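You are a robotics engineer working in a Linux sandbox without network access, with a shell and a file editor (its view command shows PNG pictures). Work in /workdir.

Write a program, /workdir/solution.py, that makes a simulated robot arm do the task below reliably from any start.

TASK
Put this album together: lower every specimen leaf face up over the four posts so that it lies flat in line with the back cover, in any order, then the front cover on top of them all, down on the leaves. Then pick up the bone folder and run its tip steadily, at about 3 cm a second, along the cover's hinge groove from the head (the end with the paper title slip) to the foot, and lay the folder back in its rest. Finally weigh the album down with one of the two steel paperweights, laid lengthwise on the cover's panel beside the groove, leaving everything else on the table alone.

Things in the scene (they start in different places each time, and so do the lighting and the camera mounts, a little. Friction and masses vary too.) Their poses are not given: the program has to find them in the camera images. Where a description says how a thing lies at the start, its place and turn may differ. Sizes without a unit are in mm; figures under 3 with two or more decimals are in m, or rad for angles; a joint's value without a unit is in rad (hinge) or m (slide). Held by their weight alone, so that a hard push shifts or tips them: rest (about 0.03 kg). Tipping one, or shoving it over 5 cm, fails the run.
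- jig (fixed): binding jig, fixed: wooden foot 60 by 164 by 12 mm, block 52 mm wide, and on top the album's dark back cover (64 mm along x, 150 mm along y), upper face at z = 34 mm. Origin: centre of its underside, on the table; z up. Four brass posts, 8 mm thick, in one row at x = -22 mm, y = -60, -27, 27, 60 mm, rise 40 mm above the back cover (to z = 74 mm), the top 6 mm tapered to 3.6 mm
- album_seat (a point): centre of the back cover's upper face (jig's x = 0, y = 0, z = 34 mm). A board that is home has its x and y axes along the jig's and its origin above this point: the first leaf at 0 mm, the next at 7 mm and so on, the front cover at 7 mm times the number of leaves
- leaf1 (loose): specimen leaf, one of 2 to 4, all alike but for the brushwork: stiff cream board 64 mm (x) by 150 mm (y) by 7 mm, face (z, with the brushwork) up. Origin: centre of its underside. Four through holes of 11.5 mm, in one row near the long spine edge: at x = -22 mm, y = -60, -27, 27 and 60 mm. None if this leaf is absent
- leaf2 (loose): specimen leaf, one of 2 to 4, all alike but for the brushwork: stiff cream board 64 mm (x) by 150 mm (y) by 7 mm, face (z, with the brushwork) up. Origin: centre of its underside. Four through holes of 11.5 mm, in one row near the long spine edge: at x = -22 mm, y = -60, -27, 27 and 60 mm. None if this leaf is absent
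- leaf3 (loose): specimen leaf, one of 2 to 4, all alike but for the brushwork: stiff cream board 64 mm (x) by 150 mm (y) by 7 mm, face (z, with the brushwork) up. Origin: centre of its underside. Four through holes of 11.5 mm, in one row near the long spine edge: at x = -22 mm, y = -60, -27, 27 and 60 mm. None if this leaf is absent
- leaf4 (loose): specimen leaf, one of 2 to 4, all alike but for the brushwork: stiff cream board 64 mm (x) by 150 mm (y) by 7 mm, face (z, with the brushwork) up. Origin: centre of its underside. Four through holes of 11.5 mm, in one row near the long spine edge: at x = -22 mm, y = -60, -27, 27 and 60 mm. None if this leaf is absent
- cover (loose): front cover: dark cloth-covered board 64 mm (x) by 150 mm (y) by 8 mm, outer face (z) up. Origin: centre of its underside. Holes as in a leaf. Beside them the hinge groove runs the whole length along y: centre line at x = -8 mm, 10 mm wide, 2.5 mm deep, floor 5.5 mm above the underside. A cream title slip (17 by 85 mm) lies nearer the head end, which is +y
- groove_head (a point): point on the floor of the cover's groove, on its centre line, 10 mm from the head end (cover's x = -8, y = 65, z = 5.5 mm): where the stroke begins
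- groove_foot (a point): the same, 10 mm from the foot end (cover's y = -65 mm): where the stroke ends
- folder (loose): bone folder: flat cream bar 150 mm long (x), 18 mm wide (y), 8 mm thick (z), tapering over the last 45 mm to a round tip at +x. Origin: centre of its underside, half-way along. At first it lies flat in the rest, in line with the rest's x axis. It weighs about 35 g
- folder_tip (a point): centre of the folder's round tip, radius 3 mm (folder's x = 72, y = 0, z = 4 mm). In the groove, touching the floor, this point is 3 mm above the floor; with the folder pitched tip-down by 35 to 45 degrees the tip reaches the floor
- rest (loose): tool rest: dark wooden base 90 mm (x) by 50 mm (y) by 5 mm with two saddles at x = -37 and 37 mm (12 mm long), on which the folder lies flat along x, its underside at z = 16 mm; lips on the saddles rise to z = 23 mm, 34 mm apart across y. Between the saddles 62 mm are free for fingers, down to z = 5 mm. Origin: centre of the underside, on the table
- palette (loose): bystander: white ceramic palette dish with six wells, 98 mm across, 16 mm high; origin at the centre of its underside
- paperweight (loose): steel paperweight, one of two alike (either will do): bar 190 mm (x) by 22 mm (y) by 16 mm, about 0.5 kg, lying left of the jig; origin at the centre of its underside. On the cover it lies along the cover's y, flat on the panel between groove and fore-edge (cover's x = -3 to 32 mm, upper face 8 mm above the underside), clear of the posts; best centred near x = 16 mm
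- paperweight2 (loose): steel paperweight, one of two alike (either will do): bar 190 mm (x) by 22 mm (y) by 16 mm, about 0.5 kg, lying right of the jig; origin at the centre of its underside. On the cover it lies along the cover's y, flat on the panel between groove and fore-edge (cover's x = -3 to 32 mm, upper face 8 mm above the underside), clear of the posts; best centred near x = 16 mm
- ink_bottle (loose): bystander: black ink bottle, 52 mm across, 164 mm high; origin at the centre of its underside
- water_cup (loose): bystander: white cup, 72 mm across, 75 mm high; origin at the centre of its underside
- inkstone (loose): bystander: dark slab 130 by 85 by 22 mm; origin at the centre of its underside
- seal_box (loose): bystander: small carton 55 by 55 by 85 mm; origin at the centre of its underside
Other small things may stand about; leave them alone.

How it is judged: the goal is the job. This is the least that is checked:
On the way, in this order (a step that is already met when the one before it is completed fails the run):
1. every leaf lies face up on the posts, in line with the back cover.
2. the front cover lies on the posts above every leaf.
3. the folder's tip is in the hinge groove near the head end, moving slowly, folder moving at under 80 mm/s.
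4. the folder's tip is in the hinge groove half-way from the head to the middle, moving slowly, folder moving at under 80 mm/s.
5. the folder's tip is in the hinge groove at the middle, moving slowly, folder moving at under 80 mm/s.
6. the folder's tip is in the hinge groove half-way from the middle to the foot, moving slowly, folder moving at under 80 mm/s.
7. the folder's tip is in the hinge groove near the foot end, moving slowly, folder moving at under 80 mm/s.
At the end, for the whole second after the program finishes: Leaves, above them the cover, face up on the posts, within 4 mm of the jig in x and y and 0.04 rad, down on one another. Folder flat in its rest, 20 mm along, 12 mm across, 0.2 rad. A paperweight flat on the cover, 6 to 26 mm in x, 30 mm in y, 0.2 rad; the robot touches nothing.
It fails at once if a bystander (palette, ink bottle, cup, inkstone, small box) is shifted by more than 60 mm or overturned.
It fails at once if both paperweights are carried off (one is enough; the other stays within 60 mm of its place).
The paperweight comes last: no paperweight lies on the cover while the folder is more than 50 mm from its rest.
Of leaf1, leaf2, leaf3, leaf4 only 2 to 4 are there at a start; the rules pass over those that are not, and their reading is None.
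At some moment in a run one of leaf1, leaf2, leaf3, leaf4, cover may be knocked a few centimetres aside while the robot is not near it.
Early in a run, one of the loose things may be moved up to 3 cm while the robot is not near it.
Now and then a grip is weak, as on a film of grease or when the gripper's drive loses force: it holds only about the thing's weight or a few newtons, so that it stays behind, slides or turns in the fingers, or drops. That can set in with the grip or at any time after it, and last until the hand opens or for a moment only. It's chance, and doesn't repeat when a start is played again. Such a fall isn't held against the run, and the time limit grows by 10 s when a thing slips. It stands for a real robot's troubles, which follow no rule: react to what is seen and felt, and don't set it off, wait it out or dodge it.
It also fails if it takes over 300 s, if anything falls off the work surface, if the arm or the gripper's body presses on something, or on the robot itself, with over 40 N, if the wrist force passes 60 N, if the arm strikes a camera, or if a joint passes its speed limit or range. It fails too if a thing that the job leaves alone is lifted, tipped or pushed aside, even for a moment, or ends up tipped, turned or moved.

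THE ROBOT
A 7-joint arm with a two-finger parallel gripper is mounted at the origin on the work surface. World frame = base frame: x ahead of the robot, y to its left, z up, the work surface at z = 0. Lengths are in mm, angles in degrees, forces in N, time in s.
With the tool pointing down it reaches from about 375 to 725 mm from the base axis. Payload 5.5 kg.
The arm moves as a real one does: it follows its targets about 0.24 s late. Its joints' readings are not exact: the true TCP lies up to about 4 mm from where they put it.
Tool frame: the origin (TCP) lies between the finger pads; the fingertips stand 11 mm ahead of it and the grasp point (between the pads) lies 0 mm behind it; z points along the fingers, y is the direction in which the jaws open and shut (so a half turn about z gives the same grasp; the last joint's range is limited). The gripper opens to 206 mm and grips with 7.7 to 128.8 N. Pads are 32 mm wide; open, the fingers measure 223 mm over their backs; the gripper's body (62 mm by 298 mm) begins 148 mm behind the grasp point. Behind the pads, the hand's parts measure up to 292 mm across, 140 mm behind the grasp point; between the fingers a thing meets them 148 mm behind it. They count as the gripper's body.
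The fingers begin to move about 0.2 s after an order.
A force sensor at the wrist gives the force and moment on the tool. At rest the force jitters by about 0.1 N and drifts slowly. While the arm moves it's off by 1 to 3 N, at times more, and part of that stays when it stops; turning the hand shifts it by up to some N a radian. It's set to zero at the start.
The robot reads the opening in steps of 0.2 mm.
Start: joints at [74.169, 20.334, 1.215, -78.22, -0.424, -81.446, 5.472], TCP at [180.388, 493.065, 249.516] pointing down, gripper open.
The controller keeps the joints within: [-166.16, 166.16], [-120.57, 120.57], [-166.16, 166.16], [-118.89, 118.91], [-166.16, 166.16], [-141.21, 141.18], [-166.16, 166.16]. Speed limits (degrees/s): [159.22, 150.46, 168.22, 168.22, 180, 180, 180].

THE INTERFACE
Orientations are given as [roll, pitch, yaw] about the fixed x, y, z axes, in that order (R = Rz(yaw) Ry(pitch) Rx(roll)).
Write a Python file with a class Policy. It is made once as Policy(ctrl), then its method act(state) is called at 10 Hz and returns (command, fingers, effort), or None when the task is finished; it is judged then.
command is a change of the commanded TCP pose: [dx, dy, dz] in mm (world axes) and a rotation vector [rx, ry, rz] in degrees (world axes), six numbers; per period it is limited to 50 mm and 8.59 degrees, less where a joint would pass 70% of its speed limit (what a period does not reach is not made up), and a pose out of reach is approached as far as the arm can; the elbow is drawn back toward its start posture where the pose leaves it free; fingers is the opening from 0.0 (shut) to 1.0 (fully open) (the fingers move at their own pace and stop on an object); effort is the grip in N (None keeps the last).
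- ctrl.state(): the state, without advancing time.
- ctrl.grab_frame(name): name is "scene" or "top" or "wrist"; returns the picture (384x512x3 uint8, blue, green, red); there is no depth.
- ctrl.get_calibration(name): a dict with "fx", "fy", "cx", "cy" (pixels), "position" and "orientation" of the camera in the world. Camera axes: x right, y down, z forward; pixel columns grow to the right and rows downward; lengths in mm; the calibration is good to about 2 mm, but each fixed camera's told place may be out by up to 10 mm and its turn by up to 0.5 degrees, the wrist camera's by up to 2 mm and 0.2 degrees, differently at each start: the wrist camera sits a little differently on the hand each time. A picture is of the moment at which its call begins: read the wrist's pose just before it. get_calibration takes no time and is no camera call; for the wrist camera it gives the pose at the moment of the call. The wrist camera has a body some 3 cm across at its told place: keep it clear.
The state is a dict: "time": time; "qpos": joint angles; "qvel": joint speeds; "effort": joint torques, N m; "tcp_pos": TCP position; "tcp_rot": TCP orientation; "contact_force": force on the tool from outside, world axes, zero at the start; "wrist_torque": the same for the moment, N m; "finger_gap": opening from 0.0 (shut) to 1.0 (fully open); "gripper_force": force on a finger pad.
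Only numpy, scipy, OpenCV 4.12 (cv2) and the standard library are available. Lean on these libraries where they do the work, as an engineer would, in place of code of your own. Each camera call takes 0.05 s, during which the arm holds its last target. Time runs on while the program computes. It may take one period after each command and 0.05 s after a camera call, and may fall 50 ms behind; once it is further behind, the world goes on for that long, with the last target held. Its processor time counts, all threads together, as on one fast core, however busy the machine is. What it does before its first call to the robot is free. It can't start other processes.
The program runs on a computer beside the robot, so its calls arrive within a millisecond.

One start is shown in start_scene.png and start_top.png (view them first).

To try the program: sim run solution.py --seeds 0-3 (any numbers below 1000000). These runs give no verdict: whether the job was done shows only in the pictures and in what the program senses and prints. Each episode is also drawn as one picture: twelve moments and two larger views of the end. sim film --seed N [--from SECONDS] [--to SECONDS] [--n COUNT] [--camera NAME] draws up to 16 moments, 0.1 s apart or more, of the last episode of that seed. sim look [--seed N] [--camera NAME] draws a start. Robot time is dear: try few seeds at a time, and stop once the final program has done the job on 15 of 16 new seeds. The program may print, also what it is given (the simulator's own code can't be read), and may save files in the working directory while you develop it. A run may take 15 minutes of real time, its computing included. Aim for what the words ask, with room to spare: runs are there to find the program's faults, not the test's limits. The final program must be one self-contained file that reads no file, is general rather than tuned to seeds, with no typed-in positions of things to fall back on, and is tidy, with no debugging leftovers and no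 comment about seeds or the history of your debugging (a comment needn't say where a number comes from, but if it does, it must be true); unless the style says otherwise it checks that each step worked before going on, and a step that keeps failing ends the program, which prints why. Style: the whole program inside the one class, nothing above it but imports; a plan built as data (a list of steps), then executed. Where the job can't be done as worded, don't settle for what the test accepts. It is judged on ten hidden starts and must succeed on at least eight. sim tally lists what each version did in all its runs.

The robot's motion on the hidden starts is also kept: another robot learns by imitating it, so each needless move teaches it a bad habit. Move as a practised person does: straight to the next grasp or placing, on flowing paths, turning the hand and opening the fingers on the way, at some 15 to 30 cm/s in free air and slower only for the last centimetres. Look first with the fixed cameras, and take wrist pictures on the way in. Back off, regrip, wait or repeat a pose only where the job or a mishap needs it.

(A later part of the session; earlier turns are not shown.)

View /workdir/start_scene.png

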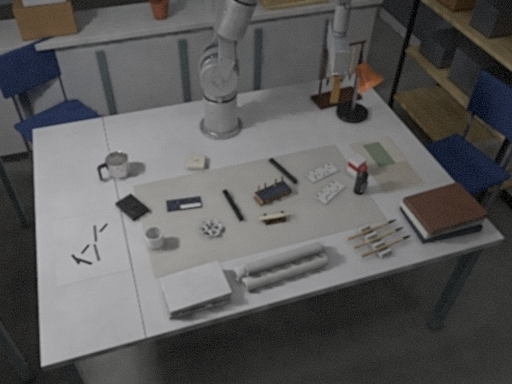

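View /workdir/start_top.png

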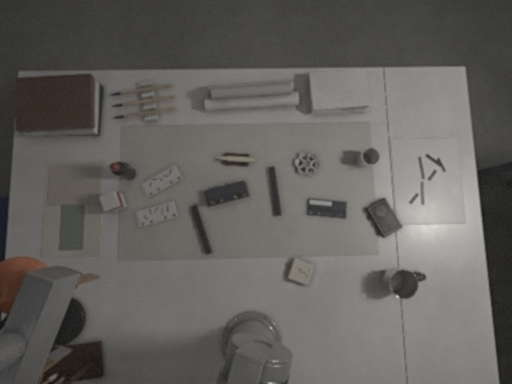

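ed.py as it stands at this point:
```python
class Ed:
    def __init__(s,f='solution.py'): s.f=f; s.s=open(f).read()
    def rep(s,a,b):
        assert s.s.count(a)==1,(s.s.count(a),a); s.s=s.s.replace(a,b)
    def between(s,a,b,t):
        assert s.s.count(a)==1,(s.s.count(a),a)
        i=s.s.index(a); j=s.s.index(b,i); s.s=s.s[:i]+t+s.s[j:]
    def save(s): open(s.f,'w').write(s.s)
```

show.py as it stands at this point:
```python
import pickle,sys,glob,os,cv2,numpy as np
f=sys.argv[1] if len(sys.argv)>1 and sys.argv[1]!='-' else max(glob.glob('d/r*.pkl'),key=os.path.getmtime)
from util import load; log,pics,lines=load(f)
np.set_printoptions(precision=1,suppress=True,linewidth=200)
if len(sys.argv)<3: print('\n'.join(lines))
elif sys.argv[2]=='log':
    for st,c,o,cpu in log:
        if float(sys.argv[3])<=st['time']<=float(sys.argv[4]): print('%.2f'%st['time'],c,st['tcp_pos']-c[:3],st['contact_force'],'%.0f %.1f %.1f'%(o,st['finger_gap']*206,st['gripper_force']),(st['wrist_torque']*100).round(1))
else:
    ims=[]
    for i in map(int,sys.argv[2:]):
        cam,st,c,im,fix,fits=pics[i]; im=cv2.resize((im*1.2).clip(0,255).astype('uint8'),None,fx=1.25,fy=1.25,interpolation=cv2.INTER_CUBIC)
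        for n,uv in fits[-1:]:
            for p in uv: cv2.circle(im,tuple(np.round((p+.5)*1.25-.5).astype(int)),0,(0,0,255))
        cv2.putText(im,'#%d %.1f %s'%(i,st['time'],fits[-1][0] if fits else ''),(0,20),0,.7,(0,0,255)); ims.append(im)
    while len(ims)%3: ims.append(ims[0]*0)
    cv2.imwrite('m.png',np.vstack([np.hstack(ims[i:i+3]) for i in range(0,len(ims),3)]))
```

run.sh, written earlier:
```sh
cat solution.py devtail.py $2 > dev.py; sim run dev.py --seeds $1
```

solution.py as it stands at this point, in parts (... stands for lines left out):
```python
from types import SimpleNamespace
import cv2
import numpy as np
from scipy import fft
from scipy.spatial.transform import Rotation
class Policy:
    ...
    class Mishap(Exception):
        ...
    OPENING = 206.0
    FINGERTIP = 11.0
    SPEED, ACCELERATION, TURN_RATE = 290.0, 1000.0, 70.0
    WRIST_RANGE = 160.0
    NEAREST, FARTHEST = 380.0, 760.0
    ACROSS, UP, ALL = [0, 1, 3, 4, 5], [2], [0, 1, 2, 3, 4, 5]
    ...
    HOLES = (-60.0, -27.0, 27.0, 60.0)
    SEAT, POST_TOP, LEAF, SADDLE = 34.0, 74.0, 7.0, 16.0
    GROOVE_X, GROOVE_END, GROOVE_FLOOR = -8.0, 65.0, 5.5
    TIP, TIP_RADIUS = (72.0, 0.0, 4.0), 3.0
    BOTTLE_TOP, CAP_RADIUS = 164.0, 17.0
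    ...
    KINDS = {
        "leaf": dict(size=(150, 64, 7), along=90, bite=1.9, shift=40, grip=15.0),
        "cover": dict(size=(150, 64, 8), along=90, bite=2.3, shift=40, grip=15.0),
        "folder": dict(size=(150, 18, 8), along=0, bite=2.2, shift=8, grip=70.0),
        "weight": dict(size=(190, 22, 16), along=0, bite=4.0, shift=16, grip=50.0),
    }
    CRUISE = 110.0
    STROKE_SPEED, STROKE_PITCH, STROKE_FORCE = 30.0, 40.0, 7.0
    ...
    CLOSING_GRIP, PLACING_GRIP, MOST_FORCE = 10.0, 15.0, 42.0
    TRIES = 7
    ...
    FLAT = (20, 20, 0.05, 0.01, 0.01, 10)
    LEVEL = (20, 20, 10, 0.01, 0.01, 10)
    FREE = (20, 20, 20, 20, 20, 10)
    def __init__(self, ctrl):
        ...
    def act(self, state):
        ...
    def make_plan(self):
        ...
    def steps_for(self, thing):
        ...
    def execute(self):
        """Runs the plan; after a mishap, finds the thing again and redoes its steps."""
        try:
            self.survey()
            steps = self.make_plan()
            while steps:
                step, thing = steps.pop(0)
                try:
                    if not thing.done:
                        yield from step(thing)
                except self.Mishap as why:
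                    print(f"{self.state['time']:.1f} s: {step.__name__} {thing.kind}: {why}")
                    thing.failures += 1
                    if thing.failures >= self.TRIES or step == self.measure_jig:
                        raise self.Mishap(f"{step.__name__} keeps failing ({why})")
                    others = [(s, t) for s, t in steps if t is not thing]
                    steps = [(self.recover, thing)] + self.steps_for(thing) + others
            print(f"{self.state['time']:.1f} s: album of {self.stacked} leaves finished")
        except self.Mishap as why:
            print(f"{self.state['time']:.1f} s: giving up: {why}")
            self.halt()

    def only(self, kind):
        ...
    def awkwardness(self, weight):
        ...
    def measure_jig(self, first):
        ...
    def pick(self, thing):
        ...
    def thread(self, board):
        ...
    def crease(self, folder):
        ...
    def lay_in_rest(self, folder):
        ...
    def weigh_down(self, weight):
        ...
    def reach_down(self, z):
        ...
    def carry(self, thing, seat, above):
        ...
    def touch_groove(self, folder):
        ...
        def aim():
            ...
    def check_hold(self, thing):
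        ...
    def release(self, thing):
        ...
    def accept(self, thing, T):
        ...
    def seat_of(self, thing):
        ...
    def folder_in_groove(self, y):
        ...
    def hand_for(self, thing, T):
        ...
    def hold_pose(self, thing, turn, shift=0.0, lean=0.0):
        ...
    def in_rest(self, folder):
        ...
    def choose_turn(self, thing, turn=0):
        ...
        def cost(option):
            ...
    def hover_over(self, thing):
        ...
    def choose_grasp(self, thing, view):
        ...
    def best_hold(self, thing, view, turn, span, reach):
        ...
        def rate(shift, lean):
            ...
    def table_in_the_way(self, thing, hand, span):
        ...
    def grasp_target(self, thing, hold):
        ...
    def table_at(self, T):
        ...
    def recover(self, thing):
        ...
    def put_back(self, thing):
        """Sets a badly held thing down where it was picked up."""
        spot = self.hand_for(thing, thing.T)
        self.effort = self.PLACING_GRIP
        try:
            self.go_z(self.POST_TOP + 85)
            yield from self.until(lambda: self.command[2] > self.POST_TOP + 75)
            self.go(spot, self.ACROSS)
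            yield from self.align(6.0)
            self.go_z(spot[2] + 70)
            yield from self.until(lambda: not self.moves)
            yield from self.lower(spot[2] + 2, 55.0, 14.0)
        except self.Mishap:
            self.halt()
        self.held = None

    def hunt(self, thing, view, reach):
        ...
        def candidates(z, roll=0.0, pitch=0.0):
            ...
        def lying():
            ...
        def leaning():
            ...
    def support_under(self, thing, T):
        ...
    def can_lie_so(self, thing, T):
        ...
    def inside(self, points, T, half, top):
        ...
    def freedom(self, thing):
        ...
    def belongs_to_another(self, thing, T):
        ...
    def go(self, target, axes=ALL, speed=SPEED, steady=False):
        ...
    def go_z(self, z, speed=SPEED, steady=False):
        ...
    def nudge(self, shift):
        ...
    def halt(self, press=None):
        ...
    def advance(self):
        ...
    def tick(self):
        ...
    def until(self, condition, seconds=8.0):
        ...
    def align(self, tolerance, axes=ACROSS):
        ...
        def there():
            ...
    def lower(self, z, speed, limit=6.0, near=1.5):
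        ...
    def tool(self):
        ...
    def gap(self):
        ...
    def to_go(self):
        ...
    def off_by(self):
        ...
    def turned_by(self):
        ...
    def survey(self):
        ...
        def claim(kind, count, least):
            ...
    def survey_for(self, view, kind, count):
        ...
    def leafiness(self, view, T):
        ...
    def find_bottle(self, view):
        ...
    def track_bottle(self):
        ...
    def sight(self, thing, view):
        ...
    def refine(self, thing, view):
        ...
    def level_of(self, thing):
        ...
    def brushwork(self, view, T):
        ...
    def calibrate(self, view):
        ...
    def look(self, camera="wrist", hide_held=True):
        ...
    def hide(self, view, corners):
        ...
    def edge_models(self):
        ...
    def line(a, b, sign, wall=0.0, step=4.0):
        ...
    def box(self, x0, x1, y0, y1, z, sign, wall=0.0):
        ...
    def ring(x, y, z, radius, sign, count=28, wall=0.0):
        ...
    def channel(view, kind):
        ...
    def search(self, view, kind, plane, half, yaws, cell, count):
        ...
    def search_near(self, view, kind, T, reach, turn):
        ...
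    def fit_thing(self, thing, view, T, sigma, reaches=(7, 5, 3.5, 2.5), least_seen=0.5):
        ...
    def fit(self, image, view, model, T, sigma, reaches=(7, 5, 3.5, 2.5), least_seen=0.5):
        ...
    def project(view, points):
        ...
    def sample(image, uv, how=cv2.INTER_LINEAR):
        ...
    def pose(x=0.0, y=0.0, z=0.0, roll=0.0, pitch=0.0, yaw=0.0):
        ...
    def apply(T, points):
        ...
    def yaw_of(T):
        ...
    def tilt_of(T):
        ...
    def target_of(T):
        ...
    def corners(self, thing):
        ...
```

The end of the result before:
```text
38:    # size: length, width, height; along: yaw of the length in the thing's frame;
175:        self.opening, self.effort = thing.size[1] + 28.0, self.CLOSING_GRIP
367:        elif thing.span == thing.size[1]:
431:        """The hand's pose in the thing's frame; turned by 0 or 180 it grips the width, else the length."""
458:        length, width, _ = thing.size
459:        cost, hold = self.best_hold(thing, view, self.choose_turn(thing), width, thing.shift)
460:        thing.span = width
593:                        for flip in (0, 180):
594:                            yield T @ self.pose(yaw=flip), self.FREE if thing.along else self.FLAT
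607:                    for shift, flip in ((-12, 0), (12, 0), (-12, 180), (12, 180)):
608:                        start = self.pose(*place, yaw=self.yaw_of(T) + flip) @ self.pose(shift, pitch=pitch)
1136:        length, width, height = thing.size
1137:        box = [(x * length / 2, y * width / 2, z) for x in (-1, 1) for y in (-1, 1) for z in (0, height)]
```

```bash
cd /workdir && cat > e4.py <<'E'
from ed import Ed
e=Ed()
e.rep('''            print(f"{self.state['time']:.1f} s: album of''','''            yield from self.until(lambda: not self.moves)
            print(f"{self.state['time']:.1f} s: album of''')
e.rep('''giving up: {why}")
            self.halt()
''','''giving up: {why}")
''')
e.save()
E
python3 e4.py; sed -n 80,128p solution.py; time sh run.sh 34,35,36,37 drop.py
```

```text

    # ------------------------------------------------------------------ plan

    def make_plan(self):
        """The job as a list of (step, thing)."""
        leaves = sorted((t for t in self.things if t.kind == "leaf"), key=lambda t: t.T[1, 3])
        weight = min((t for t in self.things if t.kind == "weight"), key=self.awkwardness)
        plan = [(self.measure_jig, leaves[0])]
        for thing in leaves + [self.only("cover"), self.only("folder"), weight]:
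            plan += self.steps_for(thing)
        return plan

    def steps_for(self, thing):
        steps = {"leaf": [self.pick, self.thread],
                 "cover": [self.pick, self.thread],
                 "folder": [self.pick, self.crease, self.lay_in_rest],
                 "weight": [self.pick, self.weigh_down]}
        return [(step, thing) for step in steps[thing.kind]]

    def execute(self):
        """Runs the plan; after a mishap, finds the thing again and redoes its steps."""
        try:
            self.survey()
            steps = self.make_plan()
            while steps:
                step, thing = steps.pop(0)
                try:
                    if not thing.done:
                        yield from step(thing)
                except self.Mishap as why:
                    print(f"{self.state['time']:.1f} s: {step.__name__} {thing.kind}: {why}")
                    thing.failures += 1
                    if thing.failures >= self.TRIES or step == self.measure_jig:
                        raise self.Mishap(f"{step.__name__} keeps failing ({why})")
                    others = [(s, t) for s, t in steps if t is not thing]
                    steps = [(self.recover, thing)] + self.steps_for(thing) + others
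            yield from self.until(lambda: not self.moves)
            print(f"{self.state['time']:.1f} s: album of {self.stacked} leaves finished")
        except self.Mishap as why:
            print(f"{self.state['time']:.1f} s: giving up: {why}")

    def only(self, kind):
        return next(t for t in self.things if t.kind == kind)

    def awkwardness(self, weight):
        """Length of the trip to fetch a paperweight, plus a penalty for close neighbours."""
        here = weight.T[:3, 3]
        trip = np.linalg.norm(here - self.rest[:3, 3]) + np.linalg.norm(here - self.jig[:3, 3])
        edges = [self.apply(self.jig, self.models["jig"][:, :3]),
seed 34: ran (145.39 s, 23.49 s of it while the program computed)
  peaks (forces smoothed over 0.04 s; joint_speed as a share of its limit): {'wrist_N': 34.44, 'joint_speed': 0.44}
  printed:
    d/r8757.pkl
    8.0 forced drop leaf [ 593. -233.  106.]
    8.7 s: thread leaf: it slipped out of the fingers
    40.5 forced drop cover [428. -27. 109.]
    41.2 s: thread cover: it slipped out of the fingers
    56.1 s: pick cover: it is not where it was
    72.3 s: pick cover: it is not where it was
    91.9 s: pick cover: it does not look right from close by
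    108.2 s: pick cover: it is not where it was
    127.9 s: pick cover: it does not look right from close by
    144.0 s: pick cover: it is not where it was
    144.0 s: giving up: pick keeps failing (it is not where it was)
seed 35: ran (106.5 s, 2.25 s of it while the program computed)
  peaks (forces smoothed over 0.04 s; joint_speed as a share of its limit): {'wrist_N': 22.06, 'joint_speed': 0.53}
  printed:
    d/r28470.pkl
    9.2 forced drop leaf [529. -37. 106.]
    9.9 s: thread leaf: it slipped out of the fingers
    53.1 forced drop cover [532.  15.  95.]
    53.5 s: thread cover: it stuck 4 mm above its seat
    70.2 forced drop folder [671. -74.  70.]
    70.8 s: crease folder: it has turned in the fingers
    91.8 forced drop weight [ 495. -114.  109.]
    92.5 s: weigh_down weight: it slipped out of the fingers
    96.6 s: pick weight: the fingers closed to 16 mm
    105.2 s: album of 4 leaves finished
seed 36: ran (95.75 s, 0.9 s of it while the program computed)
  peaks (forces smoothed over 0.04 s; joint_speed as a share of its limit): {'wrist_N': 34.36, 'joint_speed': 0.41}
  printed:
    d/r31177.pkl
    8.1 forced drop leaf [ 353. -384.   44.]
    8.8 s: thread leaf: it slipped out of the fingers
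    37.8 forced drop cover [416. 412.  44.]
    38.5 s: thread cover: it slipped out of the fingers
    52.5 forced drop folder [482. -34. 133.]
    53.3 s: crease folder: it slipped out of the fingers
    57.5 s: pick folder: the fingers came down on something
    61.0 s: crease folder: it slipped out of the fingers
    63.2 s: crease folder: it slipped out of the fingers
    64.4 s: pick folder: the fingers came down on something
    68.0 s: crease folder: it slipped out of the fingers
    87.2 forced drop weight [510. -19. 109.]
    87.9 s: weigh_down weight: it slipped out of the fingers
    94.5 s: album of 3 leaves finished
seed 37: ran (84.07 s, 25.62 s of it while the program computed)
  peaks (forces smoothed over 0.04 s; joint_speed as a share of its limit): {'wrist_N': 13.33, 'joint_speed': 0.28}
  printed:
    d/r13382.pkl
    9.9 forced drop leaf [551. -38. 109.]
    10.6 s: thread leaf: it slipped out of the fingers
    20.4 s: recover leaf: the leaf cannot be found
    32.9 s: recover leaf: the leaf cannot be found
    45.4 s: recover leaf: the leaf cannot be found
    58.0 s: recover leaf: the leaf cannot be found
    70.2 s: recover leaf: the leaf cannot be found
    82.5 s: recover leaf: the leaf cannot be found
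    82.5 s: giving up: recover keeps failing (the leaf cannot be found)
seed 34 drawn, picture: /workdir/pics/film_37_34.png
seed 35 drawn, picture: /workdir/pics/film_37_35.png
seed 36 drawn, picture: /workdir/pics/film_37_36.png
seed 37 drawn, picture: /workdir/pics/film_37_37.png
4 run

real	3m32.927s
user	0m0.029s
sys	0m0.016s
```

```bash
cd /workdir && python3 show.py d/r8757.pkl | awk '$1>40 && $1<75' | cut -c1-170; python3 show.py d/r13382.pkl | awk '$1>9 && $1<25' | cut -c1-170; python3 show.py d/r31177.pkl | awk '$1>52 && $1<75' | cut -c1-170;python3 show.py d/r28470.pkl | awk '$1>91' | cut -c1-170
```

```text
40.3    fit check_hold #29 q 1.00 [425.1  -76.64  95.06] yaw 3.81 tilt 1.0 d [ 0.06  0.25 -0.58] rel [ 0.15  0.21 13.74]
41.2 RECOVER cover
42.4 CPU 1.58
44.9 CPU 2.81
51.1 found [ 575.45 -392.5    -1.22] 20.593297418925427 8.537736462515939e-07 False
51.1 PICK cover
56.1    fit sight #33 q 0.31 [ 573.87 -389.96   -1.22] yaw 22.15 tilt 0.0 d [-0.58  2.93  0.  ] rel [-32.62   2.11 110.65]
56.1    fit sight #33 q 0.37 [ 547.45 -377.43   -1.22] yaw 44.44 tilt 0.0 d [ 0.98 -0.48 -0.  ] rel [-12.09 -18.71 110.67]
56.1 RECOVER cover
57.0 CPU 1.51
59.5 CPU 2.78
67.3 found [ 575.81 -392.54   -1.22] 21.17057701565094 2.091309789151873e-06 False
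67.3 PICK cover
72.3    fit sight #37 q 0.26 [ 575.19 -390.08   -1.22] yaw 23.59 tilt 0.0 d [ 0.31  2.52 -0.  ] rel [-33.34   2.64 110.49]
72.3    fit sight #37 q 0.32 [ 545.86 -374.98   -1.22] yaw 44.90 tilt 0.0 d [0.87 0.92 0.  ] rel [ -9.27 -19.9  110.51]
72.3 RECOVER cover
73.2 CPU 1.52
9.7    fit check_hold #8 q 0.91 [536.74 -87.07  94.47] yaw 10.17 tilt 0.6 d [-0.03  0.2   0.62] rel [-0.45  0.16 12.7 ]
10.6 RECOVER leaf
11.8 CPU 1.58
14.3 CPU 2.89
20.4 RECOVER leaf
20.4 CPU 0.28
24.3 CPU 1.59
52.2    fit aim #40 q 0.69 [485.5  -47.53  55.08] yaw -3.47 tilt 0.0 d [ 0.55 -1.49  1.81] rel [33.68 -7.53 75.65]
52.9    fit aim #41 q 0.78 [485.86 -47.07  55.94] yaw -3.37 tilt 0.0 d [0.33 0.48 0.86] rel [30.14  4.06 53.44]
53.3 RECOVER folder
54.6    accept False [ 19.57 234.89  47.31] yaw -14.29 tilt 0.0
54.6 found [477.16 -42.59  61.27] 86.79788176735345 0.0 False
54.6 PICK folder
54.6    fit sight #43 q 1.00 [477.12 -42.59  61.27] yaw 86.82 tilt 0.0 d [-0.    0.04 -0.  ] rel [-3.68 -4.62 87.97]
54.6    fit sight #43 q 1.00 [477.12 -42.59  61.27] yaw 86.81 tilt 0.0 d [ 2.    0.04 -0.  ] rel [-3.68 -4.62 87.97]
54.6    fit sight #43 q 0.51 [477.06 -43.66  61.27] yaw -93.09 tilt 0.0 d [ 1.07 -0.04  0.  ] rel [-4.74 -4.7  87.97]
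54.6    fit sight #43 q 0.52 [477.06 -43.63  61.27] yaw -93.12 tilt 0.0 d [-0.96 -0.04  0.  ] rel [-4.72 -4.7  87.97]
54.6    hold [ 8.   0.  13.2] lean 0
54.6    fit refine #44 q 1.00 [477.14 -42.56  61.27] yaw 86.78 tilt 0.0 d [ 0.03 -0.02 -0.  ] rel [-4.23 -5.   88.35]
54.6 CPU 0.16
56.3    lower left 0.8 dF [4.23 5.12 4.  ] err [-0.74  1.49  0.78]
57.5    lower left 3.2 dF [4.8  0.54 6.59] err [ 0.94  0.52 -0.3 ]
57.5 RECOVER folder
58.8    accept False [ 19.82 234.8   47.31] yaw -14.30 tilt 0.0
58.8 found [477.2  -42.33  61.27] 86.79276680809024 0.0 False
58.8 PICK folder
58.8    fit sight #46 q 1.00 [477.22 -42.41  61.27] yaw 86.79 tilt 0.0 d [-0.07 -0.03 -0.  ] rel [-0.43  0.01 88.99]
58.8    fit sight #46 q 1.00 [477.22 -42.41  61.27] yaw 86.79 tilt 0.0 d [-0.07 -0.03 -0.  ] rel [-0.43  0.01 88.99]
58.8    fit sight #46 q 0.40 [477.12 -44.24  61.27] yaw -92.59 tilt 0.0 d [1.91 0.02 0.  ] rel [-2.26  0.01 88.98]
58.8    fit sight #46 q 0.40 [477.12 -44.24  61.27] yaw -92.59 tilt 0.0 d [1.91 0.02 0.  ] rel [-2.26  0.01 88.98]
58.8    hold [ 0.   0.  14.7] lean 0
58.8    fit refine #47 q 1.00 [477.18 -42.39  61.27] yaw 86.74 tilt 0.0 d [ 0.01  0.04 -0.  ] rel [-0.39 -0.09 89.05]
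58.8 CPU 0.18
60.3    lower left 1.0 dF [3.38 1.6  5.83] err [0.38 0.35 0.98]
60.6    fit pick #48 q 1.00 [477.52 -42.8   61.27] yaw 86.77 tilt 0.0 d [-0.39 -0.36  0.  ] rel [-0.72  0.02 15.48]
60.6 CARRY folder
61.0 RECOVER folder
61.0 found [477.52 -42.8   61.27] 86.76895863340633 0.00010411838750822446 False
61.0 PICK folder
61.0    fit sight #49 q 0.82 [474.93 -41.75  61.27] yaw 87.24 tilt 0.0 d [0.91 2.64 0.  ] rel [-1.18 -2.22 26.76]
61.0    fit sight #49 q 0.41 [505.23  12.41  61.27] yaw 86.41 tilt 0.0 d [ 2.68 -0.56 -0.  ] rel [54.62 24.93 26.87]
61.0    fit sight #49 q 0.60 [471.57 -42.07  61.27] yaw -100.36 tilt 0.0 d [-0.39 -5.98  0.  ] rel [-1.7  -5.56 26.76]
61.0    fit sight #49 q 0.28 [505.45  12.21  61.27] yaw -90.38 tilt 0.0 d [-2.5   0.78 -0.  ] rel [54.43 25.16 26.87]
61.0    hold [ 0.   0.  14.7] lean 0
61.0    fit refine #50 q 0.89 [473.9  -41.61  61.27] yaw 87.22 tilt 0.0 d [0.08 1.04 0.  ] rel [-1.24 -2.59 33.56]
62.4    lower left 1.1 dF [1.73 1.53 2.49] err [-0.69 -2.6   1.13]
62.7    fit pick #51 q 0.98 [476.56 -38.34  61.27] yaw 86.74 tilt 0.0 d [ 3.4 -2.5  0. ] rel [ 2.81  0.41 15.2 ]
62.7 CARRY folder
63.2 RECOVER folder
63.2 found [476.56 -38.34  61.27] 86.74101910879797 0.00010996127288593663 False
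63.2 PICK folder
63.2    fit sight #52 q 0.89 [474.69 -40.35  61.27] yaw 86.48 tilt 0.0 d [-2.12  1.75  0.  ] rel [-0.41 -3.43 27.99]
63.2    fit sight #52 q 0.47 [507.14  12.16  61.27] yaw 85.73 tilt 0.0 d [ 2.16 -1.66 -0.  ] rel [53.56 26.55 28.21]
63.2    fit sight #52 q 0.49 [472.98 -36.71  61.27] yaw -100.44 tilt 0.0 d [-1.42 -3.66 -0.  ] rel [ 3.15 -5.3  27.99]
63.2    fit sight #52 q 0.22 [507.41  11.67  61.27] yaw -93.28 tilt 0.0 d [-1.69  1.96 -0.  ] rel [53.08 26.85 28.21]
63.2    hold [ 0.   0.  14.7] lean 0
63.2    fit refine #53 q 0.83 [475.08 -39.91  61.27] yaw 85.23 tilt 0.0 d [ 0.46 -0.36 -0.  ] rel [-0.26  0.67 34.23]
64.4    lower left 3.4 dF [ 2.26  6.51 32.75] err [ 0.65 -2.05 -0.3 ]
64.4 RECOVER folder
65.7    accept False [ 20.2  234.19  47.31] yaw -14.52 tilt 0.0
65.7 found [477.73 -41.84  61.27] 86.56669157709824 0.0 False
65.7 PICK folder
65.7    fit sight #55 q 0.99 [477.74 -41.91  61.27] yaw 86.57 tilt 0.0 d [-0.07 -0.01 -0.  ] rel [-2.3   2.88 88.9 ]
65.7    fit sight #55 q 0.99 [477.74 -41.91  61.27] yaw 86.57 tilt 0.0 d [-2.07 -0.01 -0.  ] rel [-2.3   2.88 88.9 ]
65.7    fit sight #55 q 0.53 [477.67 -43.67  61.28] yaw -93.22 tilt 0.0 d [1.82 0.05 0.  ] rel [-4.06  2.96 88.9 ]
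65.7    fit sight #55 q 0.53 [477.67 -43.67  61.28] yaw -93.22 tilt 0.0 d [3.82 0.05 0.  ] rel [-4.06  2.96 88.9 ]
65.7    hold [ 0.   0.  14.7] lean 0
65.7    fit refine #56 q 0.98 [477.73 -41.9   61.27] yaw 86.57 tilt 0.0 d [ 0.01  0.   -0.  ] rel [-2.28  2.86 88.95]
65.7 CPU 0.17
67.2    lower left 0.8 dF [1.85 2.48 5.19] err [0.65 1.06 0.77]
67.5    fit pick #57 q 1.00 [478.03 -42.61  61.27] yaw 86.48 tilt 0.0 d [-0.69 -0.34  0.  ] rel [-0.05  0.01 15.45]
67.5 CARRY folder
68.0 RECOVER folder
68.0 found [478.03 -42.61  61.27] 86.48381887766965 4.9000954808832976e-05 False
68.0 PICK folder
68.0    fit sight #58 q 0.92 [477.58 -39.61  61.27] yaw 86.64 tilt 0.0 d [2.96 0.63 0.  ] rel [ 0.02  2.3  40.73]
68.0    fit sight #58 q 0.39 [505.21  13.15  61.27] yaw 86.25 tilt 0.0 d [ 1.32  0.29 -0.  ] rel [54.42 26.53 40.58]
68.0    fit sight #58 q 0.60 [475.03 -42.84  61.27] yaw -98.97 tilt 0.0 d [ 0.42 -2.98 -0.  ] rel [-3.36 -0.05 40.75]
68.0    fit sight #58 q 0.23 [505.95  12.78  61.27] yaw -92.95 tilt 0.0 d [-0.99  0.47 -0.  ] rel [54.1  27.3  40.57]
68.0    hold [ 0.   0.  14.7] lean 0
68.0    fit refine #59 q 1.00 [479.1  -39.76  61.27] yaw 86.25 tilt 0.0 d [-0.06 -1.52  0.  ] rel [ 0.88  3.71 48.25]
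69.2    lower left 0.9 dF [2.17 3.72 4.25] err [-2.23 -3.44  0.91]
69.5    fit pick #60 q 0.97 [477.49 -38.49  61.27] yaw 86.27 tilt 0.0 d [1.17 1.69 0.  ] rel [ 2.67  0.09 14.26]
69.5 CARRY folder
70.5    fit check_hold #61 q 0.95 [481.5  -35.22 130.33] yaw 87.79 tilt 17.0 d [0.02 0.03 0.04] rel [ 2.68 -0.03 14.22]
70.9    fit aim #62 q 0.79 [485.33 -47.89  55.74] yaw -3.49 tilt 0.0 d [ 0.4  -1.86  2.46] rel [34.52  3.73 82.9 ]
71.6    fit aim #63 q 0.81 [485.54 -47.73  56.13] yaw -3.45 tilt 0.0 d [0.21 0.17 0.39] rel [34.51  4.39 63.36]
92.5 RECOVER weight
93.5    accept False [-117.45   71.42  -70.42] yaw 54.59 tilt 0.0
93.5 found [ 507.5  -112.37   -1.79] 159.94950098535557 0.0 False
93.5 PICK weight
93.5 CPU 0.14
94.3    fit sight #61 q 0.91 [ 507.57 -111.79   -1.79] yaw 159.89 tilt 0.0 d [ 0.14 -0.56 -0.  ] rel [ 15.21  30.61 118.01]
94.3    fit sight #61 q 0.83 [ 519.96 -116.34   -1.79] yaw 159.90 tilt 0.0 d [ 2.94 -0.54 -0.  ] rel [ 27.89  26.93 117.99]
94.3    hold [ 0.  0. 15.] lean 0
94.7    fit refine #62 q 0.88 [ 507.61 -111.49   -1.82] yaw 159.91 tilt 0.0 d [ 0.07 -0.3  -0.  ] rel [  1.46   3.96 108.7 ]
96.2    lower left 1.1 dF [1.31 1.22 0.82] err [0.06 0.37 1.07]
96.6 RECOVER weight
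98.3    accept False [-109.33   48.51  -70.45] yaw 68.23 tilt 0.0
98.3 found [527.44 -98.47  -1.82] 173.59581663073013 8.537736462515939e-07 False
98.3 PICK weight
98.7    fit sight #64 q 0.98 [527.37 -98.46  -1.82] yaw 173.60 tilt 0.0 d [ 0.08  0.   -0.  ] rel [ 12.27 -15.08 150.82]
98.7    fit sight #64 q 0.98 [527.37 -98.46  -1.82] yaw 173.60 tilt 0.0 d [ 0.08  0.   -0.  ] rel [ 12.27 -15.08 150.82]
98.7    hold [ 8. -0. 14.] lean 0
99.1    fit refine #65 q 0.74 [527.74 -98.47  -1.81] yaw 173.70 tilt 0.0 d [-0.37 -0.03 -0.  ] rel [  3.29  -0.84 105.45]
100.5    lower left 1.1 dF [ 6.1   3.05 22.65] err [0.08 0.37 1.08]
100.8    fit pick #66 q 0.77 [528.4  -97.77  -1.81] yaw 173.71 tilt 0.0 d [-0.58 -0.77  0.  ] rel [ 8.94 -0.42 14.57]
100.8 CARRY weight
102.7    fit check_hold #67 q 0.88 [541.73 -20.98  94.01] yaw 128.61 tilt 0.7 d [ 0.04 -0.16 -0.64] rel [ 8.9  -0.16 15.21]
104.2    lower left 0.3 dF [1.52 1.97 2.49] err [-0.42  0.24  0.26]
105.0    fit release #68 q 0.58 [545.21  19.91  69.19] yaw 105.69 tilt 0.1 d [-0.21 -0.36 -0.  ] rel [ 9.2  -0.86 38.65]
105.0    accept True [0.12 0.02 0.56] yaw 0.32 tilt 0.1
```

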